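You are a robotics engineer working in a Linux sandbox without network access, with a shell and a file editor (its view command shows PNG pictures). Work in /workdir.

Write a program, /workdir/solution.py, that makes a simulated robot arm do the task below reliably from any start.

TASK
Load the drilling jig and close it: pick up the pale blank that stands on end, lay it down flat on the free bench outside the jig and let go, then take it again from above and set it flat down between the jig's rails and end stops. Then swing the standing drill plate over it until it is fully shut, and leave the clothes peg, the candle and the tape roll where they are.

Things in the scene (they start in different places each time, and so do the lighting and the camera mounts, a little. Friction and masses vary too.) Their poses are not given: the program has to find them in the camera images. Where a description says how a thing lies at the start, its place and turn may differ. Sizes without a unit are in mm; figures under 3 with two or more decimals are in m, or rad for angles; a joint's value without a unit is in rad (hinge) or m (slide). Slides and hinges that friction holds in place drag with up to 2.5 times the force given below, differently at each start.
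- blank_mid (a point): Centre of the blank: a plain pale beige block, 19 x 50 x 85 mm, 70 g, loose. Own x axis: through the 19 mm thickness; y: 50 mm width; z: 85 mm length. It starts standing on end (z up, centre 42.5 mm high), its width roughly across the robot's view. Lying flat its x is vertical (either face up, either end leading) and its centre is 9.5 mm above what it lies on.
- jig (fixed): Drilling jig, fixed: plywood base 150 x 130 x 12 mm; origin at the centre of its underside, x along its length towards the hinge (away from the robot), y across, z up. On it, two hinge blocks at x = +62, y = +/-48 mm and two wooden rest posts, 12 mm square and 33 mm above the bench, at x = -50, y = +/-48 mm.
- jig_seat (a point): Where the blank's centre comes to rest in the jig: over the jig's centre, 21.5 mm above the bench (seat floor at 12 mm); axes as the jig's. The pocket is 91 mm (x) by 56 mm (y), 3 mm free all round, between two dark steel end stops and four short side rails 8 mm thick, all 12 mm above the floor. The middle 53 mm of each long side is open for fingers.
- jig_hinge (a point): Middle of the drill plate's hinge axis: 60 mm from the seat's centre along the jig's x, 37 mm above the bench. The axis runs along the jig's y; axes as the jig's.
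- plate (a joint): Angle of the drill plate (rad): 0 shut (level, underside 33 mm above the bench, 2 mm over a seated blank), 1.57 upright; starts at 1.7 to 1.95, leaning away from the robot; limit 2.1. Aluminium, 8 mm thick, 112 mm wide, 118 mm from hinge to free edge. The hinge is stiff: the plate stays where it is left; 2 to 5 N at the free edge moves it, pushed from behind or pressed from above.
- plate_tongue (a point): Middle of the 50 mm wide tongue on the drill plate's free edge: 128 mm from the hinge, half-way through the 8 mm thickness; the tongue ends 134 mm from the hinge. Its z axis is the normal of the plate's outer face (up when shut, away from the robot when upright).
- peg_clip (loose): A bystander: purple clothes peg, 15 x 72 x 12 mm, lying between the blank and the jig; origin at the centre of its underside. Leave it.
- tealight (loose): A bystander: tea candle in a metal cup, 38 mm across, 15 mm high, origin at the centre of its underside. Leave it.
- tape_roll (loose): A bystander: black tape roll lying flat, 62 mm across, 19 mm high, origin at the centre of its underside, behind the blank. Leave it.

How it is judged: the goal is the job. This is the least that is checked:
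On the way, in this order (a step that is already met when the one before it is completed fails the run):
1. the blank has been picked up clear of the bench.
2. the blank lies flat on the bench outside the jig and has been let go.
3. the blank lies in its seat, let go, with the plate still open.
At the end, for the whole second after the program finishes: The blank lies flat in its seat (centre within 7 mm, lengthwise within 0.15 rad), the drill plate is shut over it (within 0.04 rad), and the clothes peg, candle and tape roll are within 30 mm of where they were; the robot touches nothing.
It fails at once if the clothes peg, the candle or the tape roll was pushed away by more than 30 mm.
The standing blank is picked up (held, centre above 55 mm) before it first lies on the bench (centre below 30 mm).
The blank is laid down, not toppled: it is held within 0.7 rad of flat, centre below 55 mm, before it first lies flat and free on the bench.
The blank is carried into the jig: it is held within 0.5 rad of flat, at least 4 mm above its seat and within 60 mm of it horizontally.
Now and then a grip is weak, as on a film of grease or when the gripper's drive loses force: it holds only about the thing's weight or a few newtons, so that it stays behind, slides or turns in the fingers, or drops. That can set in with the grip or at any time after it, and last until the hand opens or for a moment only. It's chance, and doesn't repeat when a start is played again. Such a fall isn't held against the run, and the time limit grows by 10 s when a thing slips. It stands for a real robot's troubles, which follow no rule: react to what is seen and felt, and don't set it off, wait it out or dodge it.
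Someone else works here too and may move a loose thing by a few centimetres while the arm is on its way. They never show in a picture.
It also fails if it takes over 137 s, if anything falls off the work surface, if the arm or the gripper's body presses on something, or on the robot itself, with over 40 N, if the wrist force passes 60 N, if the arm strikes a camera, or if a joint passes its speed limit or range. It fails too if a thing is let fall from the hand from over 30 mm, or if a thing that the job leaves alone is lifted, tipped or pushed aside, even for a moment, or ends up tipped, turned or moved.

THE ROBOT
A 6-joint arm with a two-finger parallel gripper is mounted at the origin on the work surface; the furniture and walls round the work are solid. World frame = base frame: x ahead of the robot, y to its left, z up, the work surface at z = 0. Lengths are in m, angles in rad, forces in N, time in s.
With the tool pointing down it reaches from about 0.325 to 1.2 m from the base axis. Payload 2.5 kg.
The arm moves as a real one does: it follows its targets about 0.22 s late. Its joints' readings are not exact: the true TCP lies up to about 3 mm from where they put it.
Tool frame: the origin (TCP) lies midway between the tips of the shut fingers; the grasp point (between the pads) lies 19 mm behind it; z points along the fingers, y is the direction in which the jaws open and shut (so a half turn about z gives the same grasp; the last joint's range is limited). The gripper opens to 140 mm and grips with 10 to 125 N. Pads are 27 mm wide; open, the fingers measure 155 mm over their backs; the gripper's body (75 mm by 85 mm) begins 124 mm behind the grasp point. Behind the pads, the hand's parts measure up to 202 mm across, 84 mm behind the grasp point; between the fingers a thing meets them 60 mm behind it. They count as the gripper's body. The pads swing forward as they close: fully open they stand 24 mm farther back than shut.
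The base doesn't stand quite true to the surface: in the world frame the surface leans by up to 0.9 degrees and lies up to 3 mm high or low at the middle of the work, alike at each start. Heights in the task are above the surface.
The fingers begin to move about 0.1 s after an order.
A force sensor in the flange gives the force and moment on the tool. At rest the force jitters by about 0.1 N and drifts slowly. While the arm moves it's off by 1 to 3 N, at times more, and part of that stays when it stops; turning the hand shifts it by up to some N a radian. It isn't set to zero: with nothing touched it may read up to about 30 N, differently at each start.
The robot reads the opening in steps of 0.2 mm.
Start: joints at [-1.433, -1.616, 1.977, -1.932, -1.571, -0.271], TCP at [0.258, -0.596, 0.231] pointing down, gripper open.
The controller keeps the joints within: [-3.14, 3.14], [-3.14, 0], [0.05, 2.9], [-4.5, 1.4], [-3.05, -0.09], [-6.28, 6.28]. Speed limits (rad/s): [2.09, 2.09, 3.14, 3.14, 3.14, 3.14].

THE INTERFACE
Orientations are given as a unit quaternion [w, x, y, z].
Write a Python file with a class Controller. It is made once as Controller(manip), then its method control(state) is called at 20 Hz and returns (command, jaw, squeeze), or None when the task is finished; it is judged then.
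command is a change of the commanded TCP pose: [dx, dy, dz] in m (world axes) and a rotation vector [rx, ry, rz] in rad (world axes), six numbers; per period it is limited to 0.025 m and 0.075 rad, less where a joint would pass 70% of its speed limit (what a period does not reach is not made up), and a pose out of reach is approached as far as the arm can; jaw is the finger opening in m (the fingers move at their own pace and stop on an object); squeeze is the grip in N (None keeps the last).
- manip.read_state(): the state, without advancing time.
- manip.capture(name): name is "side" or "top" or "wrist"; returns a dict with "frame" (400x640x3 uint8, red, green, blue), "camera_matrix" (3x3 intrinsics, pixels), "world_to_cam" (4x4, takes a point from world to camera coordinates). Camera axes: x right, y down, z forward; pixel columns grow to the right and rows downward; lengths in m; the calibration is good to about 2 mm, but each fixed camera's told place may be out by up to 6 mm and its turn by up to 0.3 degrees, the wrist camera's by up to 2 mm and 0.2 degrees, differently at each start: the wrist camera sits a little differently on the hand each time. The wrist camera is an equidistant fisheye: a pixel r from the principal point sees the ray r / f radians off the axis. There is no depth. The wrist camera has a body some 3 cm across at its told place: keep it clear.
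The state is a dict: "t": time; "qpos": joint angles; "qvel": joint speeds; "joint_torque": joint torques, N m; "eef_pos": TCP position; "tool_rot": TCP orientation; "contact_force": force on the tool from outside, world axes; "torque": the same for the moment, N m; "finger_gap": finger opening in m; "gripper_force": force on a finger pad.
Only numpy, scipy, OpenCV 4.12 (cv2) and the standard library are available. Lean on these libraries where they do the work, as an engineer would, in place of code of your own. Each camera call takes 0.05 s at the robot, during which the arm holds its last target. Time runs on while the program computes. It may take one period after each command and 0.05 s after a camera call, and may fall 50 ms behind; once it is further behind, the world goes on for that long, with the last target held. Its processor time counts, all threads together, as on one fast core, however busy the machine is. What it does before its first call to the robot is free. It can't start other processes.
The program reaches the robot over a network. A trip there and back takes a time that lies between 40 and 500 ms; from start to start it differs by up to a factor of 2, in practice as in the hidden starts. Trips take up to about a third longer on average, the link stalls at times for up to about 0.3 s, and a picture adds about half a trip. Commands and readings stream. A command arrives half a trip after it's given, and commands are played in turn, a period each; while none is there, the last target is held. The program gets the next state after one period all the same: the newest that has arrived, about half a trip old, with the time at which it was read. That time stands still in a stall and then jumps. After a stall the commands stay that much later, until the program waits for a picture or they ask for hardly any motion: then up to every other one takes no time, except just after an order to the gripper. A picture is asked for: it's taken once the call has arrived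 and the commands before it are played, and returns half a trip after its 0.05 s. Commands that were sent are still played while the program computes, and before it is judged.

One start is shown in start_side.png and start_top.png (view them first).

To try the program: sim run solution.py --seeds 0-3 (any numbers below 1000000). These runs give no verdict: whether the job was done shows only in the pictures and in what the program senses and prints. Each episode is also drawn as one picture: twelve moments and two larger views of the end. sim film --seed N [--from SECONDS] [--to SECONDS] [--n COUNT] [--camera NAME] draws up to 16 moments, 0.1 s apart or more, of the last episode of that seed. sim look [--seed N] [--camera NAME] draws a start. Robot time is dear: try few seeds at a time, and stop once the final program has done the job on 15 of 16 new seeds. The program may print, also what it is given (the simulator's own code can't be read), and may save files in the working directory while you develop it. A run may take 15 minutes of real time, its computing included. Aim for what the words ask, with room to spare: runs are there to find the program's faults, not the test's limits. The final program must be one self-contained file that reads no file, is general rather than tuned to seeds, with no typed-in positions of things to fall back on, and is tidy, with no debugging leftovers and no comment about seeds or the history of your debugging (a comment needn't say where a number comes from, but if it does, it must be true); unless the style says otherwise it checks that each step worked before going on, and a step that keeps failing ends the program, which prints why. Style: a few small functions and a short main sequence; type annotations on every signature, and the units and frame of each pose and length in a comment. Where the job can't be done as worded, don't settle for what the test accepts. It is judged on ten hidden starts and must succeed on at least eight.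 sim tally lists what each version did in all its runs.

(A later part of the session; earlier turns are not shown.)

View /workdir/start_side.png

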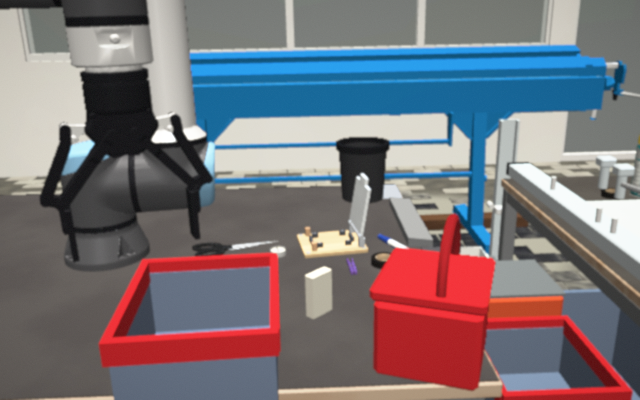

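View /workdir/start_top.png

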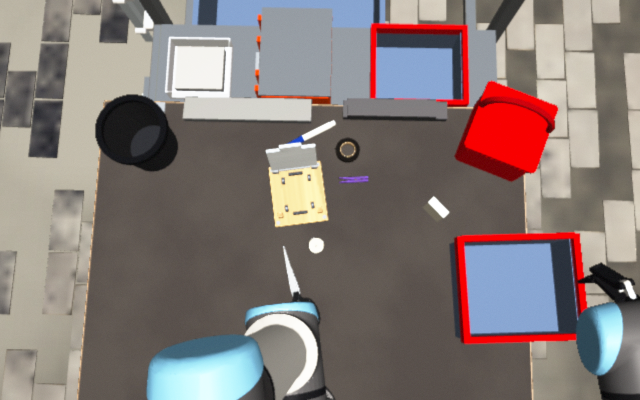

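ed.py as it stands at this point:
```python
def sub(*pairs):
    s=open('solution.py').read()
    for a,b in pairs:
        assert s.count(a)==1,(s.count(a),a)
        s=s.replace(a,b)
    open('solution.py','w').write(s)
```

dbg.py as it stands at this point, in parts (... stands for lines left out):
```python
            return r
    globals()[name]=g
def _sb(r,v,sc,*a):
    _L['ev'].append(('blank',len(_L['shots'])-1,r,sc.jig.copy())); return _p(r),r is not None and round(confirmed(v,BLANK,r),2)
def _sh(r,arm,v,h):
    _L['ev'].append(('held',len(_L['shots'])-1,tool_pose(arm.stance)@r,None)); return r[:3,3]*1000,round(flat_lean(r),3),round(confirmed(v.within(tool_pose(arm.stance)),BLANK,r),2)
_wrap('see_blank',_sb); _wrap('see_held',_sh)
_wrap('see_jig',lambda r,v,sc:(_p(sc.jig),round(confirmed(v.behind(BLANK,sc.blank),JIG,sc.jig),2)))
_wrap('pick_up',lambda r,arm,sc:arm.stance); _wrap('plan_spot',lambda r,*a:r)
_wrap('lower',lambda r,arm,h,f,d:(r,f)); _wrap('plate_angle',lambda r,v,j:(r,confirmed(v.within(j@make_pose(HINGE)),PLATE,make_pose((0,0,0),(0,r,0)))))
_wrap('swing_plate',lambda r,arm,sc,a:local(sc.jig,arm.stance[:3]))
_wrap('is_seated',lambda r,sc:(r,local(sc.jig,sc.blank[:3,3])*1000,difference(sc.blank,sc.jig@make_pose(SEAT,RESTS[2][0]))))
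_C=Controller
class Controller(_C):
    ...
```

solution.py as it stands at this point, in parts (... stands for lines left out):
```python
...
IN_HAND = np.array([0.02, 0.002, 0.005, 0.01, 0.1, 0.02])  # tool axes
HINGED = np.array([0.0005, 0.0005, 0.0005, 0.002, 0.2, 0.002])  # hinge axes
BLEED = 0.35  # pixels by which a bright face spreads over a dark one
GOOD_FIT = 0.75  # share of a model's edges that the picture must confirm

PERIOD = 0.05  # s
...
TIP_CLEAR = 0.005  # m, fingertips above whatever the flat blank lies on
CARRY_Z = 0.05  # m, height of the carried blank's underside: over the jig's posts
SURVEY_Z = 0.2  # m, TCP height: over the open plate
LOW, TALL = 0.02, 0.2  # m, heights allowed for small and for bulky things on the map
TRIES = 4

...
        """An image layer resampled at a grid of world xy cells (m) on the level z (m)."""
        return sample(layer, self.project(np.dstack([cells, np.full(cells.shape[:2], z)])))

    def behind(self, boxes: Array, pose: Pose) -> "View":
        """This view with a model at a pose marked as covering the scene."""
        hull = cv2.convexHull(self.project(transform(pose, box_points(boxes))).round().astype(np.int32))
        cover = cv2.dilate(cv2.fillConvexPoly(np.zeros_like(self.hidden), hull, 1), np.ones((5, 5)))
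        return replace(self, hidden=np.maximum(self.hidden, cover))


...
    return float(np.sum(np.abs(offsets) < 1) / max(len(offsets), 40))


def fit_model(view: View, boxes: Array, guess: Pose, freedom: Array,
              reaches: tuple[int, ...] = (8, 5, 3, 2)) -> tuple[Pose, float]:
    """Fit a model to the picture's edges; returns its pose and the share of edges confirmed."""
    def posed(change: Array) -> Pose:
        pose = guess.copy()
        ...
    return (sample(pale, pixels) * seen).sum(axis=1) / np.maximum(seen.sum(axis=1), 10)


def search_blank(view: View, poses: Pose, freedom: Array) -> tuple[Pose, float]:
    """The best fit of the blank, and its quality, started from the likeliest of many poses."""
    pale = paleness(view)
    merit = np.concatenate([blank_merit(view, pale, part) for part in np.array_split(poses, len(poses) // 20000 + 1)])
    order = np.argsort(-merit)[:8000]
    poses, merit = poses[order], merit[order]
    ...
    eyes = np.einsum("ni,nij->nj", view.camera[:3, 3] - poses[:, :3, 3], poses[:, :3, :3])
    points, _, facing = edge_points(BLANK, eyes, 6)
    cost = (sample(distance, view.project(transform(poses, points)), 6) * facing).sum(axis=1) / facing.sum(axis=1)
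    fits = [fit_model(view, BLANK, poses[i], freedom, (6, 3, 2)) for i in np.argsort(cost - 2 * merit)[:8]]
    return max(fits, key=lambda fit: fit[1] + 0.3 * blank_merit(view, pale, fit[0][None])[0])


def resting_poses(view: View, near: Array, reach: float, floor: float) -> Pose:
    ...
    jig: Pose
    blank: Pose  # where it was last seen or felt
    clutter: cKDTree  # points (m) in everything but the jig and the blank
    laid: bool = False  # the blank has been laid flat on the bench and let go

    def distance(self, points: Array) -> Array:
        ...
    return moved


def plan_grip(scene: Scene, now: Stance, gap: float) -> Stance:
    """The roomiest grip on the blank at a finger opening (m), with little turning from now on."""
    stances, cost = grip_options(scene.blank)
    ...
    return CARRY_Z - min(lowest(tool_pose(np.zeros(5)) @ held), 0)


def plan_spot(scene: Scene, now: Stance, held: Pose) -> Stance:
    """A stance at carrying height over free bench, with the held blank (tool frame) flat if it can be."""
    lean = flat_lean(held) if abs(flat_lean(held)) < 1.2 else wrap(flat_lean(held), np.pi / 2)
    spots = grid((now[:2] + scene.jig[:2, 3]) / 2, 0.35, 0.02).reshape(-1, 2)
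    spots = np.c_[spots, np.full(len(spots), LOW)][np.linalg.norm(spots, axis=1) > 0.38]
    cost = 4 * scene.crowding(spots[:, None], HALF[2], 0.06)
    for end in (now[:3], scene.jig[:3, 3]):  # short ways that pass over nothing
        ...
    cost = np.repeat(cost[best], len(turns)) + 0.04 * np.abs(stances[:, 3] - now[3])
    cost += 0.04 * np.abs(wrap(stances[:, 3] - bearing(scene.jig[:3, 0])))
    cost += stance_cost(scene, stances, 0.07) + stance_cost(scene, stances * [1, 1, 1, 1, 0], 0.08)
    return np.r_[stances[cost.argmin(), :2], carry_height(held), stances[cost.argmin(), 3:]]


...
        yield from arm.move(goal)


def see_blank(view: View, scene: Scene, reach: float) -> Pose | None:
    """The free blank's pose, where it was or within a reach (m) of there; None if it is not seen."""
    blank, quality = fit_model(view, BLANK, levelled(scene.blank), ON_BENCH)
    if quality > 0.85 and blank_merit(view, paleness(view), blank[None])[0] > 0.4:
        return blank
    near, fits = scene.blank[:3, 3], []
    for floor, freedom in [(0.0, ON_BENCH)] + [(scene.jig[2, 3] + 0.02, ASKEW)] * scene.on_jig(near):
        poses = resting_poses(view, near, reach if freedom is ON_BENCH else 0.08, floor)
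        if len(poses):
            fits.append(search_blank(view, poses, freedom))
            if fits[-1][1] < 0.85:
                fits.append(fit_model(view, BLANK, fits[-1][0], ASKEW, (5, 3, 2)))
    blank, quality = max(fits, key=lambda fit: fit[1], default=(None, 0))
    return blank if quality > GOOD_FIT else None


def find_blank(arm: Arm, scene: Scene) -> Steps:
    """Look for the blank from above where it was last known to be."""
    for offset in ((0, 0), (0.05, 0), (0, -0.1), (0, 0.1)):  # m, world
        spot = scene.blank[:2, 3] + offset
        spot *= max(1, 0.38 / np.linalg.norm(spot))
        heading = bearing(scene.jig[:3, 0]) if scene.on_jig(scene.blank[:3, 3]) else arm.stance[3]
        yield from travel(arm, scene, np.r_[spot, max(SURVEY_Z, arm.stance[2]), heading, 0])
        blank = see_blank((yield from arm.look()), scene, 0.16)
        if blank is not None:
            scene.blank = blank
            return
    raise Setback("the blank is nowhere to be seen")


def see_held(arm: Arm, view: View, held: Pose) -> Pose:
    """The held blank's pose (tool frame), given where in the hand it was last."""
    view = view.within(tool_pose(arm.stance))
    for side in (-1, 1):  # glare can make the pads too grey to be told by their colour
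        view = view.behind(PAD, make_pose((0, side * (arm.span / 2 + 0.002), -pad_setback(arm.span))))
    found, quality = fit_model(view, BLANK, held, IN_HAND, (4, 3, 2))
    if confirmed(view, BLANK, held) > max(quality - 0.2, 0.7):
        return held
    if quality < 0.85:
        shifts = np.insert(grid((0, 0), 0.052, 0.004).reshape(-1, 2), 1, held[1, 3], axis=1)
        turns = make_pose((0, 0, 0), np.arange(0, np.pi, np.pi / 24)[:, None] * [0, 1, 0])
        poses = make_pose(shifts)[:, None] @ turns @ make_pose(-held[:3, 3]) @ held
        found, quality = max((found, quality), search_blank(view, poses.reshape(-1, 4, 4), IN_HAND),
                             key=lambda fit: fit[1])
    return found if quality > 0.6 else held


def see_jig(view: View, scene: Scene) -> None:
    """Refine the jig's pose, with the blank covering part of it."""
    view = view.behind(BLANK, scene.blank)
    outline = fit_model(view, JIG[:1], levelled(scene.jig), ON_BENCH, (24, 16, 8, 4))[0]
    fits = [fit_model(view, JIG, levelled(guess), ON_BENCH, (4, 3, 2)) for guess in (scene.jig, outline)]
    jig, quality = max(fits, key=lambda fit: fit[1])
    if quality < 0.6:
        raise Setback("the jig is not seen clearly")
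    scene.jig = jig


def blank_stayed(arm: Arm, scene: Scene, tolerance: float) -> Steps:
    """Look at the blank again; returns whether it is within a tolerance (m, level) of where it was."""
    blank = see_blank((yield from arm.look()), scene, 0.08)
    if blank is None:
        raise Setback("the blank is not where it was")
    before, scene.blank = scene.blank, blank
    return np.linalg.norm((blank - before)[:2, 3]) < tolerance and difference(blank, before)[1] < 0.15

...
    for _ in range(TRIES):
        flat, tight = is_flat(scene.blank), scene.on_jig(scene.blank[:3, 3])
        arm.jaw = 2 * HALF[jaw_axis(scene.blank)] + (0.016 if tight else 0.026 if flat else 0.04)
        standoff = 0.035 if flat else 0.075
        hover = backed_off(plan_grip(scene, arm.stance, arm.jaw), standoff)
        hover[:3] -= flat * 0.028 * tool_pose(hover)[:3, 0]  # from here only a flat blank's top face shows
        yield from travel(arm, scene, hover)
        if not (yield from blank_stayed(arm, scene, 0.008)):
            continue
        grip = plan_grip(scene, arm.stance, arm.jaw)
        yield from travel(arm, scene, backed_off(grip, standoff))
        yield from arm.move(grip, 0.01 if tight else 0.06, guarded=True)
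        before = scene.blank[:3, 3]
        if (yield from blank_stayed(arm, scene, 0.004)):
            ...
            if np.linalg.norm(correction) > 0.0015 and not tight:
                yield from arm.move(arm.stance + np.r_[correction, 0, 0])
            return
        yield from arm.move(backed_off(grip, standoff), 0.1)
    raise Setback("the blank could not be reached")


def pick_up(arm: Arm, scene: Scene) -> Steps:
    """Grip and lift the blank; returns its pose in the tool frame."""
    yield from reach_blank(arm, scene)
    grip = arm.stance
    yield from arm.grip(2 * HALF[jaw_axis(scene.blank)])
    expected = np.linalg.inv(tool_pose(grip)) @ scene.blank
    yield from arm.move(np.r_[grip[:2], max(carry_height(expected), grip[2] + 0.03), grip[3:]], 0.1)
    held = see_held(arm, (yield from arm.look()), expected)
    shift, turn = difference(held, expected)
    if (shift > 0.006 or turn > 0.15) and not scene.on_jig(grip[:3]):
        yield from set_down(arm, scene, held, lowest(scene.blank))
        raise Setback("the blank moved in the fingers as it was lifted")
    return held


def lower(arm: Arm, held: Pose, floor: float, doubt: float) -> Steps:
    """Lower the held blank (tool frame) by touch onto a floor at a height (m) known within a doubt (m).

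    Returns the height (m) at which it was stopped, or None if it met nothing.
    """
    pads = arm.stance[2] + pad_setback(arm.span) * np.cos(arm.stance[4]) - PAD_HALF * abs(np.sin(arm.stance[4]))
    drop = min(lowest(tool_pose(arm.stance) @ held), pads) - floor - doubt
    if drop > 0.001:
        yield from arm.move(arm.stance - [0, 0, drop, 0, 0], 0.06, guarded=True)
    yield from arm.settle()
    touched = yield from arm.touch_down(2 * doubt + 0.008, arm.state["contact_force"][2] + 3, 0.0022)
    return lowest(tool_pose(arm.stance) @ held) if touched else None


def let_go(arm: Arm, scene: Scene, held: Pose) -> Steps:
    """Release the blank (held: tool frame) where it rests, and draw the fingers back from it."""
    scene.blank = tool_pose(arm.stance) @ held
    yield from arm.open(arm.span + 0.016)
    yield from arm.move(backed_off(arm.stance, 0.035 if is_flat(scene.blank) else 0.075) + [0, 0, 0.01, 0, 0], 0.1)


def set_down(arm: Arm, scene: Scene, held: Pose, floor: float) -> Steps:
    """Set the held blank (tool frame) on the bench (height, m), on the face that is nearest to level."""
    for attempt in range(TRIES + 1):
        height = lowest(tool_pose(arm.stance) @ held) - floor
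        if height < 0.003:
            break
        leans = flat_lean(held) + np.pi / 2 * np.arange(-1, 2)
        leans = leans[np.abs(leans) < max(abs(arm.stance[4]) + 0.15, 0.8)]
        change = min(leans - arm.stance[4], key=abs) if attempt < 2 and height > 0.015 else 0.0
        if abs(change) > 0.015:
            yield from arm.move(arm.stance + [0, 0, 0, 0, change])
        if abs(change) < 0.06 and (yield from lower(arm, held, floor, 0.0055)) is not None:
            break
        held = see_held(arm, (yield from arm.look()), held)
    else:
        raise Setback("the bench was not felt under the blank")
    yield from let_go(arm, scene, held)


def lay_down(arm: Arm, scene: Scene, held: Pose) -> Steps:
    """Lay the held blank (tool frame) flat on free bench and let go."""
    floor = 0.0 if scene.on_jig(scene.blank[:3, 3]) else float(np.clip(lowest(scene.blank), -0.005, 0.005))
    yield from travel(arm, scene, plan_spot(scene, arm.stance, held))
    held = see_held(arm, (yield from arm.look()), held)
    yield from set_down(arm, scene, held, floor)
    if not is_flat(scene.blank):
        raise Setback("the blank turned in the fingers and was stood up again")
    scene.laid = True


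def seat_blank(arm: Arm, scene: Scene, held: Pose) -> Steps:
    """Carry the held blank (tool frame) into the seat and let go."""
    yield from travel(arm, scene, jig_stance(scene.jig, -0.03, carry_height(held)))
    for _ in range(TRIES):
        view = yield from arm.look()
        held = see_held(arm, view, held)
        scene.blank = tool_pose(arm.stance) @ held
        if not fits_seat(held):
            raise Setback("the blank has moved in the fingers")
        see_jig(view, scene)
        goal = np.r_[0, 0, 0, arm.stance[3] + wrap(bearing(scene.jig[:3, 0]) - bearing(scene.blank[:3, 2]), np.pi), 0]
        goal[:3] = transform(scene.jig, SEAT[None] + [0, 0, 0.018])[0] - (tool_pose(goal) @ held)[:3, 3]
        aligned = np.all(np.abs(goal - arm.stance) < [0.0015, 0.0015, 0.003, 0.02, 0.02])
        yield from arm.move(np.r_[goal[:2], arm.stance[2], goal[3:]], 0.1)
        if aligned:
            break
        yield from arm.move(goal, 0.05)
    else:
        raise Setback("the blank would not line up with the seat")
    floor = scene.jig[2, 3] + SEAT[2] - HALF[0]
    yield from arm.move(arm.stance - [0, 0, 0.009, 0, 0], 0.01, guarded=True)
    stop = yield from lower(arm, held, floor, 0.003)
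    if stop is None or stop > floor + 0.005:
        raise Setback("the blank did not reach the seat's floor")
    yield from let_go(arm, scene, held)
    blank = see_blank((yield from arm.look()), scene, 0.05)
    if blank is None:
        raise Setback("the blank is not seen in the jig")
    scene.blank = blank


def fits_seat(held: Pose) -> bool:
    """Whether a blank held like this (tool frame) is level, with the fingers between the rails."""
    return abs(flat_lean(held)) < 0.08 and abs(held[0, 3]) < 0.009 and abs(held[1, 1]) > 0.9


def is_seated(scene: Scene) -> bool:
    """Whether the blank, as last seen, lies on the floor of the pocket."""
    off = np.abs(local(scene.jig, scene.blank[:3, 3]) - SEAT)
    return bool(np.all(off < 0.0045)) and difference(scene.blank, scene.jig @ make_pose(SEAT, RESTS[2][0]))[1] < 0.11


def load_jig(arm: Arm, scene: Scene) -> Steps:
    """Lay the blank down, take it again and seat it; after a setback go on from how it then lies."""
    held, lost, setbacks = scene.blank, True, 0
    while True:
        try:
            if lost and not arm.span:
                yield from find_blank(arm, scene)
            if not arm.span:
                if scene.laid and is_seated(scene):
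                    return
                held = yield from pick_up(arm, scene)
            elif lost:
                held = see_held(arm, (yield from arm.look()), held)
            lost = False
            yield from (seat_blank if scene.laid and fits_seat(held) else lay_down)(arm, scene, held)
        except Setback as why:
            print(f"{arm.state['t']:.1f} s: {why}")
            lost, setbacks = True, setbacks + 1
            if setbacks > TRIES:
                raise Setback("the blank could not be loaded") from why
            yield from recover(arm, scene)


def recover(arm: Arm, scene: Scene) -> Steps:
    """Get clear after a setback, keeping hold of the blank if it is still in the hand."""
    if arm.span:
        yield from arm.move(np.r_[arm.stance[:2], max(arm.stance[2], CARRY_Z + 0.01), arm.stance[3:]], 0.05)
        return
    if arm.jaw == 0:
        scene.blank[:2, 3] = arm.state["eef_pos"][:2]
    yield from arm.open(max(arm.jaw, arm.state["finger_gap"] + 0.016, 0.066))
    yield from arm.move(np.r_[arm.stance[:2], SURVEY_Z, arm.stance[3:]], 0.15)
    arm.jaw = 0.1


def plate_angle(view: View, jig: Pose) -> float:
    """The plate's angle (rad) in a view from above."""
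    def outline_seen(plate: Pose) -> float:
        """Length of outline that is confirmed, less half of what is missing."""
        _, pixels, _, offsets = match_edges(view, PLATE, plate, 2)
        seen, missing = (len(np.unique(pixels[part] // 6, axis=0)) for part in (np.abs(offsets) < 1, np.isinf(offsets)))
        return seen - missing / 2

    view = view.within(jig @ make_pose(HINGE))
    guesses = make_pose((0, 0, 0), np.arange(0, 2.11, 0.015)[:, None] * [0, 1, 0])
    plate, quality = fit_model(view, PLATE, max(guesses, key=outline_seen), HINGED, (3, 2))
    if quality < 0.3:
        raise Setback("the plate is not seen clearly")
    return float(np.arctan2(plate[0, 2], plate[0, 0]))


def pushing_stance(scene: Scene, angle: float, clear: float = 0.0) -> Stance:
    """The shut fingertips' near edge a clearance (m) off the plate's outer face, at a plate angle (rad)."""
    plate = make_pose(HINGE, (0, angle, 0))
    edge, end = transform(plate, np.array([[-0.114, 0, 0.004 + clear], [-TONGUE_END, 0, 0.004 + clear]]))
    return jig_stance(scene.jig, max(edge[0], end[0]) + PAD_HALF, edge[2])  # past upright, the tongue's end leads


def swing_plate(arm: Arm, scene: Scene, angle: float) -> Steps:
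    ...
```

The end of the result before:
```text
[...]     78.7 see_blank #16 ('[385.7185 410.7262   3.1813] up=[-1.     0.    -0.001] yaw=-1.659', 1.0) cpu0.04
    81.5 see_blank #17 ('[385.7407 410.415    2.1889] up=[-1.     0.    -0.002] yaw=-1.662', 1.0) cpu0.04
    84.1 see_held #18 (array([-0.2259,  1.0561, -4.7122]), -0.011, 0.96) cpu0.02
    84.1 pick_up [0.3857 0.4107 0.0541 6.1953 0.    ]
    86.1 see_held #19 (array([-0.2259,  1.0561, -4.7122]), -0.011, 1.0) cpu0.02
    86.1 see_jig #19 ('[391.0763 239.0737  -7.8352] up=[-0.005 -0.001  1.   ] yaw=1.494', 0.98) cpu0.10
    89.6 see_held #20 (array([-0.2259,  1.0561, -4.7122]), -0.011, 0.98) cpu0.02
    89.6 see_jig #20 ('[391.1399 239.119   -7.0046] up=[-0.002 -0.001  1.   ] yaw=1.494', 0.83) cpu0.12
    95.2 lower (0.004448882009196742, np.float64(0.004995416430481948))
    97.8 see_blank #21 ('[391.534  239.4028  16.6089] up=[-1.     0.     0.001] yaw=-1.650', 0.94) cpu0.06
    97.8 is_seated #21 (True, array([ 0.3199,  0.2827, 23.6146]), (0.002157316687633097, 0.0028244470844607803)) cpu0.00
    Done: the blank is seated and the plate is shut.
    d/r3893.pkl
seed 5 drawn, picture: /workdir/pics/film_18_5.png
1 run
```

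```bash
cd /workdir; python3 - <<'E'
import pickle,numpy as np,cv2,solution as S,viz
ims=[]
for r,ids in(('15546',(10,12,14,23)),('3893',(10,12,13,14))):
    L=pickle.load(open(f'd/r{r}.pkl','rb'))
    for k,i,p,j in L['ev']:
        if i in ids:
            v=S.make_view(L['shots'][i][0],True);im=viz.base(v,2);viz.draw(im,v,S.BLANK,p,k=2);ims.append(im[180:720,480:900])
cv2.imwrite('m.png',np.vstack([np.hstack(ims[:4]),np.hstack(ims[4:])]))
L=pickle.load(open('d/r15546.pkl','rb'));np.set_printoptions(precision=1,suppress=True)
for st,c,j in L['log']:
    if 58.4<st['t']<61.5: print(round(st['t'],2),c[:3]*1000,st['eef_pos']*1000,st['contact_force'])
E
```

View /workdir/m.png

```text
58.77 [524.2  96.4  30.9] [524.1  96.4  30.9] [ 6.1 -3.4 -0.3]
58.8 [524.2  96.5  30.9] [524.1  96.4  30.9] [ 6.  -3.1 -0.2]
58.86 [524.2  96.5  30.9] [524.1  96.4  30.9] [ 6.1 -3.2 -0.3]
58.9 [524.2  96.6  30.9] [524.1  96.4  30.9] [ 5.8 -3.3 -0.1]
58.94 [524.2  96.6  30.9] [524.1  96.4  30.9] [ 6.  -3.4 -0.3]
59.01 [524.2  96.7  30.9] [524.1  96.4  30.9] [ 6.  -3.2 -0.6]
59.02 [524.2  96.7  30.9] [524.1  96.4  30.9] [ 6.2 -3.3 -0.4]
59.08 [524.2  96.7  30.9] [524.1  96.4  30.9] [ 5.9 -3.3 -0.1]
59.16 [524.2  96.7  30.9] [524.1  96.4  30.9] [ 6.2 -3.3 -0.2]
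59.2 [524.2  96.7  30.7] [524.1  96.4  30.8] [ 6.  -3.2 -0.4]
59.27 [524.2  96.7  30.5] [524.1  96.4  30.9] [ 6.1 -3.2 -0.1]
59.31 [524.2  96.7  30.1] [524.1  96.4  30.9] [ 5.9 -3.4 -0.3]
59.37 [524.2  96.7  29.7] [524.1  96.5  30.9] [ 5.9 -3.5 -0.2]
59.42 [524.2  96.7  29.2] [524.1  96.5  30.9] [ 5.8 -3.5 -0.3]
59.46 [524.2  96.7  28.7] [524.1  96.5  30.9] [ 5.7 -3.6 -0.4]
59.51 [524.2  96.7  28.2] [524.1  96.6  30.9] [ 6.1 -3.6 -0.2]
59.57 [524.2  96.7  27.7] [524.1  96.6  30.9] [ 5.9 -3.5 -0.2]
59.6 [524.2  96.7  27.2] [524.   96.7  30.8] [ 6.1 -3.5 -0.1]
59.66 [524.2  96.7  26.7] [524.1  96.7  30.9] [ 6.3 -3.4 -0. ]
59.7 [524.2  96.7  26.2] [524.1  96.7  30.8] [ 6.2 -3.2  0.2]
59.75 [524.2  96.7  25.7] [524.1  96.7  30.8] [ 6.1 -3.4 -0.1]
59.79 [524.2  96.7  25.2] [524.1  96.7  30.7] [ 6.1 -3.3 -0.2]
59.87 [524.2  96.7  24.7] [524.1  96.7  30.4] [ 5.9 -3.6  0. ]
59.89 [524.2  96.7  24.2] [524.1  96.7  30.2] [ 5.8 -3.5  0.2]
59.96 [524.2  96.7  23.7] [524.1  96.7  29.8] [ 6.1 -3.2  0.2]
60.0 [524.2  96.7  23.2] [524.1  96.7  29.4] [ 6.2 -3.8 -0.1]
60.07 [524.2  96.7  22.8] [524.1  96.7  28.9] [ 6.4 -3.8 -0.2]
60.1 [524.2  96.7  22.4] [524.1  96.7  28.6] [ 6.3 -3.4 -0.1]
60.17 [524.2  96.7  22.1] [524.1  96.7  27.9] [ 6.5 -3.3 -0.2]
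60.22 [524.2  96.7  22. ] [524.1  96.7  27.4] [ 6.2 -3.4 -0.4]
60.27 [524.2  96.7  21.9] [524.1  96.7  26.9] [ 6.2 -3.1 -0.9]
60.31 [524.2  96.7  21.9] [524.1  96.7  26.5] [ 6.1 -3.6 -0.7]
60.34 [524.2  96.7  21.9] [524.1  96.7  26.2] [ 6.3 -3.2 -0.9]
60.41 [524.2  96.7  21.9] [524.1  96.7  25.6] [ 5.5 -3.8 -0.3]
60.46 [524.2  96.7  21.9] [524.   96.7  25. ] [ 4.9 -3.6  0.3]
60.49 [524.2  96.7  21.9] [524.   96.7  24.7] [ 4.5 -3.6  0.4]
60.54 [524.2  96.7  21.9] [523.9  96.7  24.2] [ 4.3 -3.6  1.4]
60.58 [524.2  96.7  21.9] [523.9  96.7  23.8] [ 2.4 -3.5  4.3]
60.67 [523.8  96.7  28.1] [523.8  96.7  23.1] [-1.6 -4.3  9.9]
60.68 [523.8  96.7  28.2] [523.8  96.7  23. ] [-1.9 -4.5 10.1]
60.76 [523.8  96.7  28.5] [523.8  96.6  22.6] [-2.4 -4.2 10.9]
60.81 [523.8  96.7  29.2] [523.8  96.6  22.3] [-3.1 -4.6 11.8]
60.87 [523.8  96.7  30.4] [523.8  96.6  22.2] [-2.9 -4.8 11.1]
60.92 [523.8  96.7  32.1] [523.8  96.6  22.1] [-3.  -4.9 11.1]
60.96 [523.8  96.7  34.3] [523.8  96.6  22. ] [-3.5 -5.1 12.4]
61.01 [523.8  96.7  36.7] [523.8  96.6  22. ] [-2.9 -4.9 11.3]
61.06 [523.8  96.7  39.2] [523.8  96.6  22. ] [-3.1 -5.1 11.7]
61.1 [523.8  96.7  41.6] [523.8  96.6  22. ] [-2.8 -5.1 11.4]
61.17 [523.8  96.7  44.1] [523.8  96.6  22.8] [ 5.2 -3.4 -0.5]
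61.18 [523.8  96.7  46.5] [523.8  96.7  23.2] [ 5.9 -3.5 -0.6]
61.26 [523.8  96.7  49. ] [523.8  96.7  25.2] [ 6.2 -3.9 -0.6]
61.32 [523.8  96.7  51.4] [523.9  96.7  26.5] [ 6.3 -3.8 -0.5]
61.37 [523.8  96.7  53.8] [523.8  96.7  27.5] [ 6.4 -3.4 -0.7]
61.4 [523.8  96.7  56. ] [523.8  96.7  28.3] [ 6.1 -3.4 -0.7]
61.43 [523.8  96.7  57.7] [523.7  96.7  29.1] [ 6.5 -3.8 -0.6]
```

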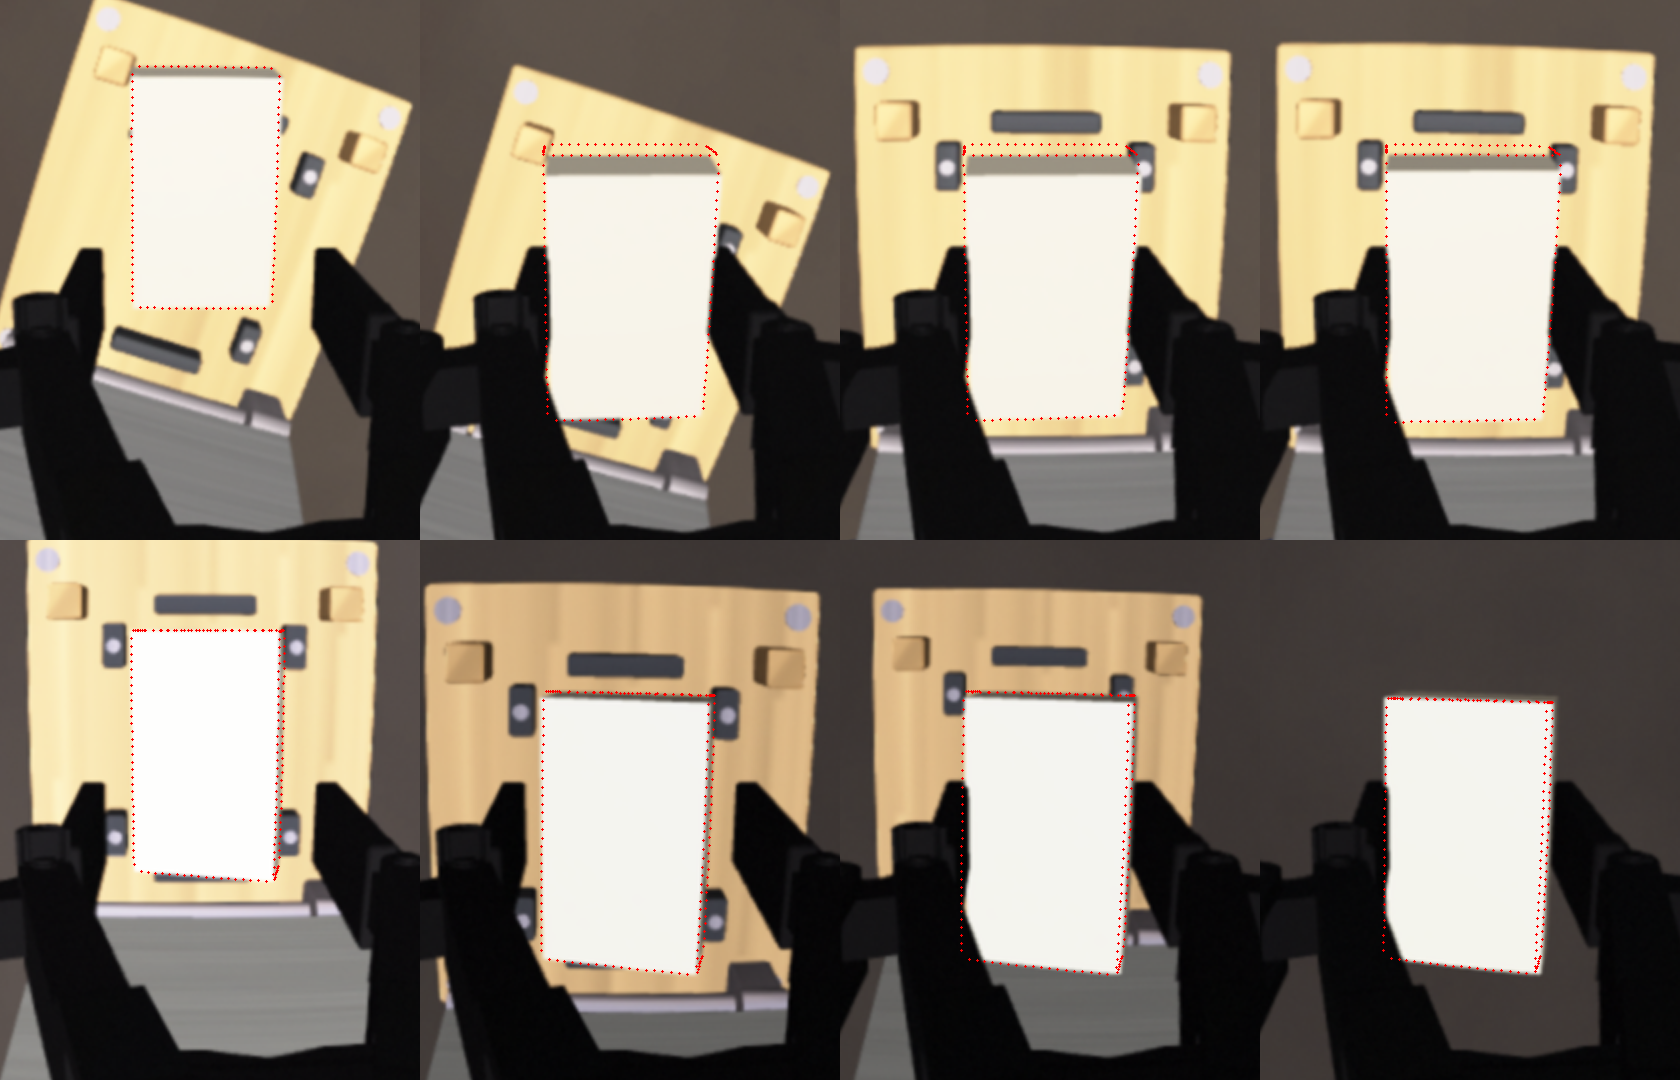

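```bash
cd /workdir; python3 - <<'E'
from ed import sub
s=open('solution.py').read()
def part(a,b): return s[s.index(a):s.index(b)]
sub((part('def see_blank(','def plate_angle('),'''def see_blank(view: View, scene: Scene, reach: float) -> Pose | None:
    """The free blank's pose, where it was or within a reach (m) of there; None if it is not seen."""
    blank, quality = fit_blank(view, levelled(scene.blank), ON_BENCH, (8, 5, 3, 2))
    if quality > SURE_FIT:
        return blank
    near = scene.blank[:3, 3]
    fits = [(blank, quality), search_blank(view, resting_poses(view, near, reach, 0), ON_BENCH)]
    if scene.on_jig(near):
        fits.append(search_blank(view, resting_poses(view, near, 0.08, scene.jig[2, 3] + 0.02), ASKEW))
    blank, quality = max(fits, key=lambda fit: fit[1])
    if quality < SURE_FIT:
        tips = make_pose((0, 0, 0), [[0, 0, 0], [0, 0.2, 0], [0, -0.2, 0], [0, 0, 0.2], [0, 0, -0.2]])
        fits += [fit_blank(view, blank @ tip, ASKEW) for tip in tips]
        blank, quality = max(fits, key=lambda fit: fit[1])
    return blank if quality > FAIR_FIT else None


def see_held(arm: Arm, scene: Scene, view: View) -> None:
    """Bring the held blank's pose up to date, if the view shows that it has moved in the fingers."""
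    view, held = view.within(tool_pose(arm.stance)), scene.held
    for side in (-1, 1):  # glare can make the pads too grey to be told by their colour
        view = view.behind(PAD, make_pose((0, side * (arm.span / 2 + 0.002), -pad_setback(arm.span))))
    unmoved = confirmed(view, BLANK, held) * plainness(view, held)
    fits = [(held, unmoved + 0.15), fit_blank(view, held, IN_HAND, (4, 3, 2))]
    if max(fit[1] for fit in fits) < SURE_FIT:
        shifts = np.insert(grid((0, 0), 0.052, 0.004).reshape(-1, 2), 1, held[1, 3], axis=1)
        turns = make_pose((0, 0, 0), np.arange(0, np.pi, np.pi / 24)[:, None] * [0, 1, 0])
        poses = make_pose(shifts)[:, None] @ turns @ make_pose(-held[:3, 3]) @ held
        fits.append(search_blank(view, poses.reshape(-1, 4, 4), IN_HAND))
    found, quality = max(fits, key=lambda fit: fit[1])
    if quality > FAIR_FIT:
        scene.held = found
    scene.blank = tool_pose(arm.stance) @ scene.held


def see_jig(view: View, scene: Scene) -> None:
    """Refine the jig's pose, with the blank covering part of it."""
    view = view.behind(BLANK, scene.blank)
    outline = fit_model(view, JIG[:1], levelled(scene.jig), ON_BENCH, (24, 16, 8, 4))[0]
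    fits = [fit_model(view, JIG, levelled(guess), ON_BENCH, (4, 3, 2)) for guess in (scene.jig, outline)]
    jig, quality = max(fits, key=lambda fit: fit[1])
    if quality < 0.55:
        raise Setback("the jig is not seen clearly")
    scene.jig = jig


def find_blank(arm: Arm, scene: Scene) -> Steps:
    """Look for the blank from above where it was last known to be."""
    for offset in ((0, 0), (0.05, 0), (0, -0.1), (0, 0.1)):  # m, world
        spot = scene.blank[:2, 3] + offset
        spot *= max(1, NEAREST / np.linalg.norm(spot))
        heading = bearing(scene.jig[:3, 0]) if scene.on_jig(scene.blank[:3, 3]) else arm.stance[3]
        yield from travel(arm, scene, np.r_[spot, max(SURVEY_Z, arm.stance[2]), heading, 0])
        view = yield from arm.look()
        blank = see_blank(view, scene, 0.16)
        if blank is not None:
            scene.blank = blank
            if scene.on_jig(blank[:3, 3]):
                see_jig(view, scene)
            return
    raise Setback("the blank is nowhere to be seen")


'''+part('def blank_stayed(','def pick_up(')+'''def pick_up(arm: Arm, scene: Scene) -> Steps:
    """Grip and lift the blank; if it does not come along, put it back."""
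    yield from reach_blank(arm, scene)
    grip, on_jig = arm.stance, scene.on_jig(scene.blank[:3, 3])
    scene.ground = scene.jig[:3, 3] if on_jig else np.r_[scene.blank[:2, 3], lowest(scene.blank)]
    scene.held = gripped = np.linalg.inv(tool_pose(grip)) @ scene.blank
    yield from arm.grip(2 * HALF[jaw_axis(scene.blank)])
    yield from arm.move(np.r_[grip[:2], max(carry_height(gripped), grip[2] + 0.03), grip[3:]], 0.1)
    see_held(arm, scene, (yield from arm.look()))
    shift, turn = difference(scene.held, gripped)
    if (shift > 0.008 or turn > 0.15) and not on_jig:
        yield from set_down(arm, scene)
        raise Setback("the blank moved in the fingers as it was lifted")


def lower(arm: Arm, held: Pose, floor: float, doubt: float) -> Steps:
    """Lower the held blank (tool frame) by touch onto a floor at a height (m) known within a doubt (m).

    Returns the height (m) at which it was stopped, or None if it met nothing.
    """
    lean = arm.stance[4]
    pads = arm.stance[2] + pad_setback(arm.span) * np.cos(lean) - PAD_HALF * abs(np.sin(lean))
    drop = min(lowest(tool_pose(arm.stance) @ held), pads) - floor - doubt
    if drop > 0.001:
        yield from arm.move(arm.stance - [0, 0, drop, 0, 0], 0.06, guarded=True)
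    yield from arm.settle()
    touched = yield from arm.touch_down(2 * doubt + 0.008, arm.state["contact_force"][2] + 3, 0.0022)
    return lowest(tool_pose(arm.stance) @ held) if touched else None


def let_go(arm: Arm, scene: Scene) -> Steps:
    """Release the blank where it rests, and draw the fingers back from it."""
    scene.blank = tool_pose(arm.stance) @ scene.held
    yield from arm.open(arm.span + 0.016)
    yield from arm.move(backed_off(arm.stance, standoff(scene.blank)) + [0, 0, 0.01, 0, 0], 0.1)


def set_down(arm: Arm, scene: Scene) -> Steps:
    """Set the held blank on the bench below, on the face that is nearest to level, and let go."""
    floor = scene.ground[2]
    doubt = 0.0045 + 0.016 * np.linalg.norm(arm.stance[:2] - scene.ground[:2])  # m: the bench may lean
    for attempt in range(TRIES):
        height = lowest(tool_pose(arm.stance) @ scene.held) - floor
        if height < 0.003:
            break
        leans = flat_lean(scene.held) + np.pi / 2 * np.arange(-1, 2)
        leans = leans[np.abs(leans) < max(abs(arm.stance[4]) + 0.15, 0.8)]
        change = min(leans - arm.stance[4], key=abs) if attempt < 2 and height > 0.015 else 0.0
        if abs(change) > 0.015:
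            yield from arm.move(arm.stance + [0, 0, 0, 0, change])
        if abs(change) < 0.06 and (yield from lower(arm, scene.held, floor, doubt)) is not None:
            break
        see_held(arm, scene, (yield from arm.look()))
    else:
        raise Setback("the bench was not felt under the blank")
    yield from let_go(arm, scene)


def lay_down(arm: Arm, scene: Scene) -> Steps:
    """Lay the held blank flat on free bench and let go."""
    yield from travel(arm, scene, plan_spot(scene, arm.stance))
    see_held(arm, scene, (yield from arm.look()))
    yield from set_down(arm, scene)
    if not is_flat(scene.blank):
        raise Setback("the blank turned in the fingers and was stood up again")
    scene.laid = True


def fits_seat(held: Pose) -> bool:
    """Whether a blank held like this (tool frame) is level, with the fingers between the rails."""
    return abs(flat_lean(held)) < 0.08 and abs(held[0, 3]) < 0.009 and abs(held[1, 1]) > 0.99


def line_up(arm: Arm, scene: Scene) -> Steps:
    """Bring the held blank just over the rails, steering by the blank and the jig in one picture."""
    yield from travel(arm, scene, jig_stance(scene.jig, -0.03, carry_height(scene.held)))
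    for _ in range(TRIES):
        view = yield from arm.look()
        see_held(arm, scene, view)
        if not fits_seat(scene.held):
            raise Setback("the blank has moved in the fingers")
        see_jig(view, scene)
        turn = wrap(bearing(scene.jig[:3, 0]) - bearing(scene.blank[:3, 2]), np.pi)
        goal = np.r_[0, 0, 0, arm.stance[3] + turn, 0]
        goal[:3] = transform(scene.jig, SEAT[None] + [0, 0, 0.018])[0] - (tool_pose(goal) @ scene.held)[:3, 3]
        aligned = np.all(np.abs(goal - arm.stance) < [0.0015, 0.0015, 0.003, 0.02, 0.02])
        yield from arm.move(np.r_[goal[:2], arm.stance[2], goal[3:]], 0.1)
        if aligned:
            return
        yield from arm.move(goal, 0.05)
    raise Setback("the blank would not line up with the seat")


def seat_blank(arm: Arm, scene: Scene) -> Steps:
    """Carry the held blank into the seat and let go."""
    yield from line_up(arm, scene)
    floor = scene.jig[2, 3] + SEAT[2] - HALF[0]
    yield from arm.move(arm.stance - [0, 0, 0.009, 0, 0], 0.008, guarded=True)  # in between the rails
    stop = yield from lower(arm, scene.held, floor, 0.0035)
    if stop is None or stop > floor + 0.005:
        raise Setback("the blank did not reach the seat's floor")
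    yield from let_go(arm, scene)
    if not (yield from check_seat(arm, scene)):
        raise Setback("the blank does not lie in its seat")


def check_seat(arm: Arm, scene: Scene) -> Steps:
    """Returns whether a close look shows the blank on the floor of the pocket."""
    yield from travel(arm, scene, jig_stance(scene.jig, 0.02, 0.06))
    view = yield from arm.look()
    blank = see_blank(view, scene, 0.05)
    if blank is None:
        return False
    scene.blank = blank
    see_jig(view, scene)
    off = np.abs(local(scene.jig, blank[:3, 3]) - SEAT)
    return np.all(off < 0.0045) and difference(blank, scene.jig @ make_pose(SEAT, RESTS[2][0]))[1] < 0.11


def try_loading(arm: Arm, scene: Scene) -> Steps:
    """Get the blank into the seat from wherever it now is, by way of lying flat on the bench."""
    if arm.span:
        see_held(arm, scene, (yield from arm.look()))
        yield from lay_down(arm, scene)
    else:
        yield from find_blank(arm, scene)
        near_seat = np.linalg.norm(local(scene.jig, scene.blank[:3, 3]) - SEAT) < 0.012
        if scene.laid and near_seat and (yield from check_seat(arm, scene)):
            return
    for _ in range(TRIES):
        ready = scene.laid and not scene.on_jig(scene.blank[:3, 3])
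        yield from pick_up(arm, scene)
        if ready and fits_seat(scene.held):
            yield from seat_blank(arm, scene)
            return
        yield from lay_down(arm, scene)
    raise Setback("the blank could not be gripped squarely")


def recover(arm: Arm, scene: Scene) -> Steps:
    """Get clear after a setback, keeping hold of the blank if it is still in the hand."""
    if arm.state["finger_gap"] < arm.span - 0.008 or not arm.span and arm.jaw == 0:
        scene.blank = make_pose(np.r_[arm.state["eef_pos"][:2], HALF[0]], RESTS[2][0])
    if arm.span:
        yield from arm.move(np.r_[arm.stance[:2], max(arm.stance[2], CARRY_Z + 0.01), arm.stance[3:]], 0.05)
        return
    yield from arm.open(max(arm.jaw, arm.state["finger_gap"] + 0.016, 0.066))
    yield from arm.move(np.r_[arm.stance[:2], SURVEY_Z, arm.stance[3:]], 0.15)
    arm.jaw = 0.1


def load_jig(arm: Arm, scene: Scene) -> Steps:
    """Load the blank, going on after each setback from how it then lies."""
    for attempt in range(TRIES + 1):
        try:
            if attempt:
                yield from recover(arm, scene)
            yield from try_loading(arm, scene)
            return
        except Setback as why:
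            print(f"{arm.state['t']:.1f} s: {why}")
    raise Setback("the blank could not be loaded")


'''))
sub(('''    if arm.state["finger_gap"] < arm.span - 0.008 or not arm.span and arm.jaw == 0:
        scene.blank = make_pose(np.r_[arm.state["eef_pos"][:2], HALF[0]], RESTS[2][0])
    if arm.span:
        yield from arm.move(np.r_[arm.stance[:2], max(arm.stance[2], CARRY_Z + 0.01), arm.stance[3:]], 0.05)
        return
''','''    if arm.span:
        yield from arm.move(np.r_[arm.stance[:2], max(arm.stance[2], CARRY_Z + 0.01), arm.stance[3:]], 0.05)
        return
    if arm.jaw == 0:  # it was lost from shut fingers, so it lies below them
        scene.blank = make_pose(np.r_[arm.state["eef_pos"][:2], HALF[0]], RESTS[2][0])
'''),
("        standoff = 0.035 if flat else 0.075\n        hover = backed_off(plan_grip(scene, arm.stance, arm.jaw), standoff)",
 "        hover = backed_off(plan_grip(scene, arm.stance, arm.jaw), standoff(scene.blank))"),
("travel(arm, scene, backed_off(grip, standoff))","travel(arm, scene, above)"),
("        grip = plan_grip(scene, arm.stance, arm.jaw)\n","        grip = plan_grip(scene, arm.stance, arm.jaw)\n        above = backed_off(grip, standoff(scene.blank))\n"),
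("arm.move(backed_off(grip, standoff), 0.1)","arm.move(above, 0.1)"),
('''def plan_grip(''','''def standoff(blank: Pose) -> float:
    """How far (m) back from their grip the fingers are clear of the blank."""
    return 0.035 if is_flat(blank) else 0.075


def plan_grip('''),
("def plan_spot(scene: Scene, now: Stance, held: Pose)","def plan_spot(scene: Scene, now: Stance)"),
("with the held blank (tool frame) flat if it can be.\"\"\"\n    lean = flat_lean(held) if abs(flat_lean(held)) < 1.2 else wrap(flat_lean(held), np.pi / 2)",
 "with the held blank flat if it can be.\"\"\"\n    lean = flat_lean(scene.held)\n    if abs(lean) > 1.2:  # the hand would meet the bench: stand the blank up\n        lean = wrap(lean, np.pi / 2)"),
("stances[cost.argmin(), :2], carry_height(held),","stances[cost.argmin(), :2], carry_height(scene.held),"),
("axis=1) > 0.38]","axis=1) > NEAREST]"),
("LOW, TALL =","NEAREST = 0.38  # m from the base axis: the upright hand works no nearer by choice\nLOW, TALL ="),
("GOOD_FIT = 0.75  # share of a model's edges that the picture must confirm","FAIR_FIT, SURE_FIT = 0.65, 0.85  # qualities at which a fit of the blank is used, and ends the search"),
("    laid: bool = False","    held: Pose | None = None  # the blank in the tool frame, while it is gripped\n    ground: Array | None = None  # m: the point of the bench from which it was last lifted\n    laid: bool = False"),
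('''def search_blank(view: View, poses: Pose, freedom: Array) -> tuple[Pose, float]:
    """The best fit of the blank, and its quality, started from the likeliest of many poses."""
    pale = paleness(view)
''','''def plainness(view: View, blank: Pose) -> float:
    """0 to 1: how far the blank's largest face in the view would be of one shade, as it must be."""
    eye = local(blank, view.camera[:3, 3])
    axis = np.argmax(np.abs(eye) / HALF)
    points = box_points(BLANK, 0.02)
    face = transform(blank, points[np.isclose(points[:, axis], np.sign(eye[axis]) * HALF[axis])])
    inside = cv2.erode(view.silhouette(face), np.ones((7, 7))) > view.hidden
    shades = view.image[inside].mean(axis=1)
    return max(1 - 8 * float(np.mean(np.abs(shades - np.median(shades)) > 30)), 0) if len(shades) else 0.0


def fit_blank(view: View, guess: Pose, freedom: Array, reaches: tuple[int, ...] = (6, 3, 2)) -> tuple[Pose, float]:
    """The blank fitted from a guess, and the quality of that (0 to 1)."""
    blank, share = fit_model(view, BLANK, guess, freedom, reaches)
    return blank, share * plainness(view, blank)


def search_blank(view: View, poses: Pose, freedom: Array) -> tuple[Pose, float]:
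    """The best fit of the blank, and its quality, started from the likeliest of many poses."""
    if not len(poses):
        return np.eye(4), 0.0
    pale = paleness(view)
'''),
('''    fits = [fit_model(view, BLANK, poses[i], freedom, (6, 3, 2)) for i in np.argsort(cost - 2 * merit)[:8]]
    return max(fits, key=lambda fit: fit[1] + 0.3 * blank_merit(view, pale, fit[0][None])[0])
''','''    return max((fit_blank(view, poses[i], freedom) for i in np.argsort(cost - 2 * merit)[:10]), key=lambda fit: fit[1])
'''),
('''    def behind(self, boxes: Array, pose: Pose) -> "View":
        """This view with a model at a pose marked as covering the scene."""
        hull = cv2.convexHull(self.project(transform(pose, box_points(boxes))).round().astype(np.int32))
        cover = cv2.dilate(cv2.fillConvexPoly(np.zeros_like(self.hidden), hull, 1), np.ones((5, 5)))
''','''    def silhouette(self, points: Array) -> Array:
        """Mask of the convex outline of points (m)."""
        hull = cv2.convexHull(self.project(points).round().astype(np.int32))
        return cv2.fillConvexPoly(np.zeros_like(self.hidden), hull, 1)

    def behind(self, boxes: Array, pose: Pose) -> "View":
        """This view with a model at a pose marked as covering the scene."""
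        cover = cv2.dilate(self.silhouette(transform(pose, box_points(boxes))), np.ones((5, 5)))
'''),
('''def fit_model(view: View, boxes: Array, guess: Pose, freedom: Array,
              reaches: tuple[int, ...] = (8, 5, 3, 2)) -> tuple[Pose, float]:
    """Fit a model to the picture's edges; returns its pose and the share of edges confirmed."""''',
'''def fit_model(view: View, boxes: Array, guess: Pose, freedom: Array, reaches: tuple[int, ...]) -> tuple[Pose, float]:
    """Fit a model to edges sought within each reach (pixels) in turn; returns its pose and share confirmed."""'''),
)
s=open('dbg.py').read()
s=s.replace('''def _sh(r,arm,v,h):
''','''def _sh(r,arm,sc,v):
    r=sc.held
''').replace("round(confirmed(v,BLANK,r),2)","round(confirmed(v,BLANK,r),2),r is not None and round(plainness(v,r),2)").replace("BLANK,r),2)\n_wrap","BLANK,r),2),round(plainness(v,sc.blank),2)\n_wrap")
s=s.replace("_wrap('is_seated',lambda r,sc:","_wrap('check_seat',lambda r,arm,sc:").replace("_wrap('pick_up',lambda r,arm,sc:arm.stance)","pass").replace("pass; _wrap","_wrap")
open('dbg.py','w').write(s)
E
cat > rep.py <<'E'
import sys,pickle,time,numpy as np,cv2,solution as S,types
np.set_printoptions(precision=1,suppress=True,linewidth=170)
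for r in sys.argv[1:]:
    L=pickle.load(open(f'd/r{r}.pkl','rb'));sc=S.Scene(None,None,None);last=None;out=[]
    for k,i,p,j in L['ev']:
        if p is None:continue
        v=S.make_view(L['shots'][i][0],True);st=L['shots'][i][1];T=S.tool_pose(st);t=time.process_time()
        if k=='blank':
            sc.jig=j
            if sc.blank is None or np.linalg.norm((sc.blank-p)[:3,3])>.015: sc.blank=S.make_pose(p[:3,3]+[.02,.01,0])
            b=S.see_blank(v,sc,.16 if st[2]>.19 else .08)
            if b is None: out.append(f'b{i} NONE');sc.blank=p;continue
            sc.blank=b;sc.held=np.linalg.inv(T)@b;q=S.confirmed(v,S.BLANK,b),S.plainness(v,b)
        else:
            S.see_held(types.SimpleNamespace(stance=st,span=.05),sc,v);q=S.confirmed(v.within(T),S.BLANK,sc.held),S.plainness(v,sc.blank)
        d=S.difference(sc.blank,p);t=time.process_time()-t
        if d[0]>.002 or d[1]>.04 or q[1]<.9 or t>.6: out.append('%s%d d=%.1f,%.2f q=%.2f,%.2f t=%.1f'%(k[0],i,d[0]*1000,d[1],*q,t))
    print(r,out)
E
OMP_NUM_THREADS=1 python3 rep.py 15546 3893 6928 85280 87365 51306 21195 91598 38169 25738 11746 1380 83906
```

```text
15546 ['b7 NONE', 'b9 d=3.1,0.17 q=1.00,1.00 t=0.7', 'b10 d=1.9,0.18 q=1.00,1.00 t=0.7', 'b11 d=4.3,0.12 q=0.99,1.00 t=0.8', 'h12 d=4.9,0.13 q=1.00,1.00 t=0.0', 'h13 d=4.9,0.13 q=1.00,1.00 t=0.0', 'h14 d=4.9,0.13 q=0.98,1.00 t=0.0', 'h15 d=4.9,0.11 q=1.00,1.00 t=0.0', 'h16 d=4.9,0.11 q=1.00,1.00 t=0.0', 'h17 d=4.9,0.11 q=0.98,1.00 t=0.0', 'h18 d=4.9,0.11 q=0.98,1.00 t=0.0', 'h19 d=4.9,0.11 q=1.00,1.00 t=0.0', 'h20 d=4.9,0.11 q=0.98,1.00 t=0.0', 'h21 d=5.3,0.10 q=1.00,1.00 t=0.0', 'h22 d=5.3,0.10 q=1.00,1.00 t=0.0', 'h23 d=5.3,0.10 q=0.98,1.00 t=0.0']
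3893 ['b7 NONE', 'b9 d=0.1,0.00 q=0.93,1.00 t=0.9', 'b10 d=0.0,0.00 q=0.92,1.00 t=0.7', 'b11 d=5.2,0.09 q=0.86,0.99 t=0.7', 'b12 d=1.0,0.10 q=0.92,1.00 t=0.6', 'h13 d=1.3,0.11 q=0.95,1.00 t=0.0', 'h14 d=6.7,0.11 q=0.90,1.00 t=0.0', 'b21 d=0.2,0.00 q=0.95,1.00 t=0.7']
6928 ['b4 d=108.2,1.54 q=0.71,1.00 t=0.4', 'h5 d=142.4,1.54 q=0.53,1.00 t=0.3', 'h6 d=140.0,1.54 q=0.58,1.00 t=0.3', 'b17 d=3.4,0.00 q=0.96,1.00 t=0.8']
85280 ['h5 d=0.3,0.00 q=0.75,0.88 t=0.3', 'b11 d=1.8,0.03 q=0.89,1.00 t=0.8']
87365 ['b11 d=0.2,0.00 q=1.00,1.00 t=0.7']
51306 ['b11 d=0.5,0.00 q=1.00,1.00 t=0.8']
21195 ['b12 d=0.3,0.00 q=0.96,1.00 t=0.7']
91598 ['h4 d=3.9,0.01 q=1.00,1.00 t=0.3', 'b15 d=0.8,0.03 q=0.89,1.00 t=0.7']
38169 ['b11 d=0.3,0.00 q=0.93,1.00 t=0.8']
25738 ['b11 d=3.7,0.00 q=0.94,1.00 t=0.8']
11746 ['b12 d=0.4,0.00 q=0.99,1.00 t=0.7']
1380 ['b11 d=0.3,0.00 q=0.90,1.00 t=0.8']
83906 ['b1 d=2.4,0.00 q=1.00,1.00 t=0.4', 'b2 d=2.5,0.01 q=1.00,1.00 t=0.0']
```

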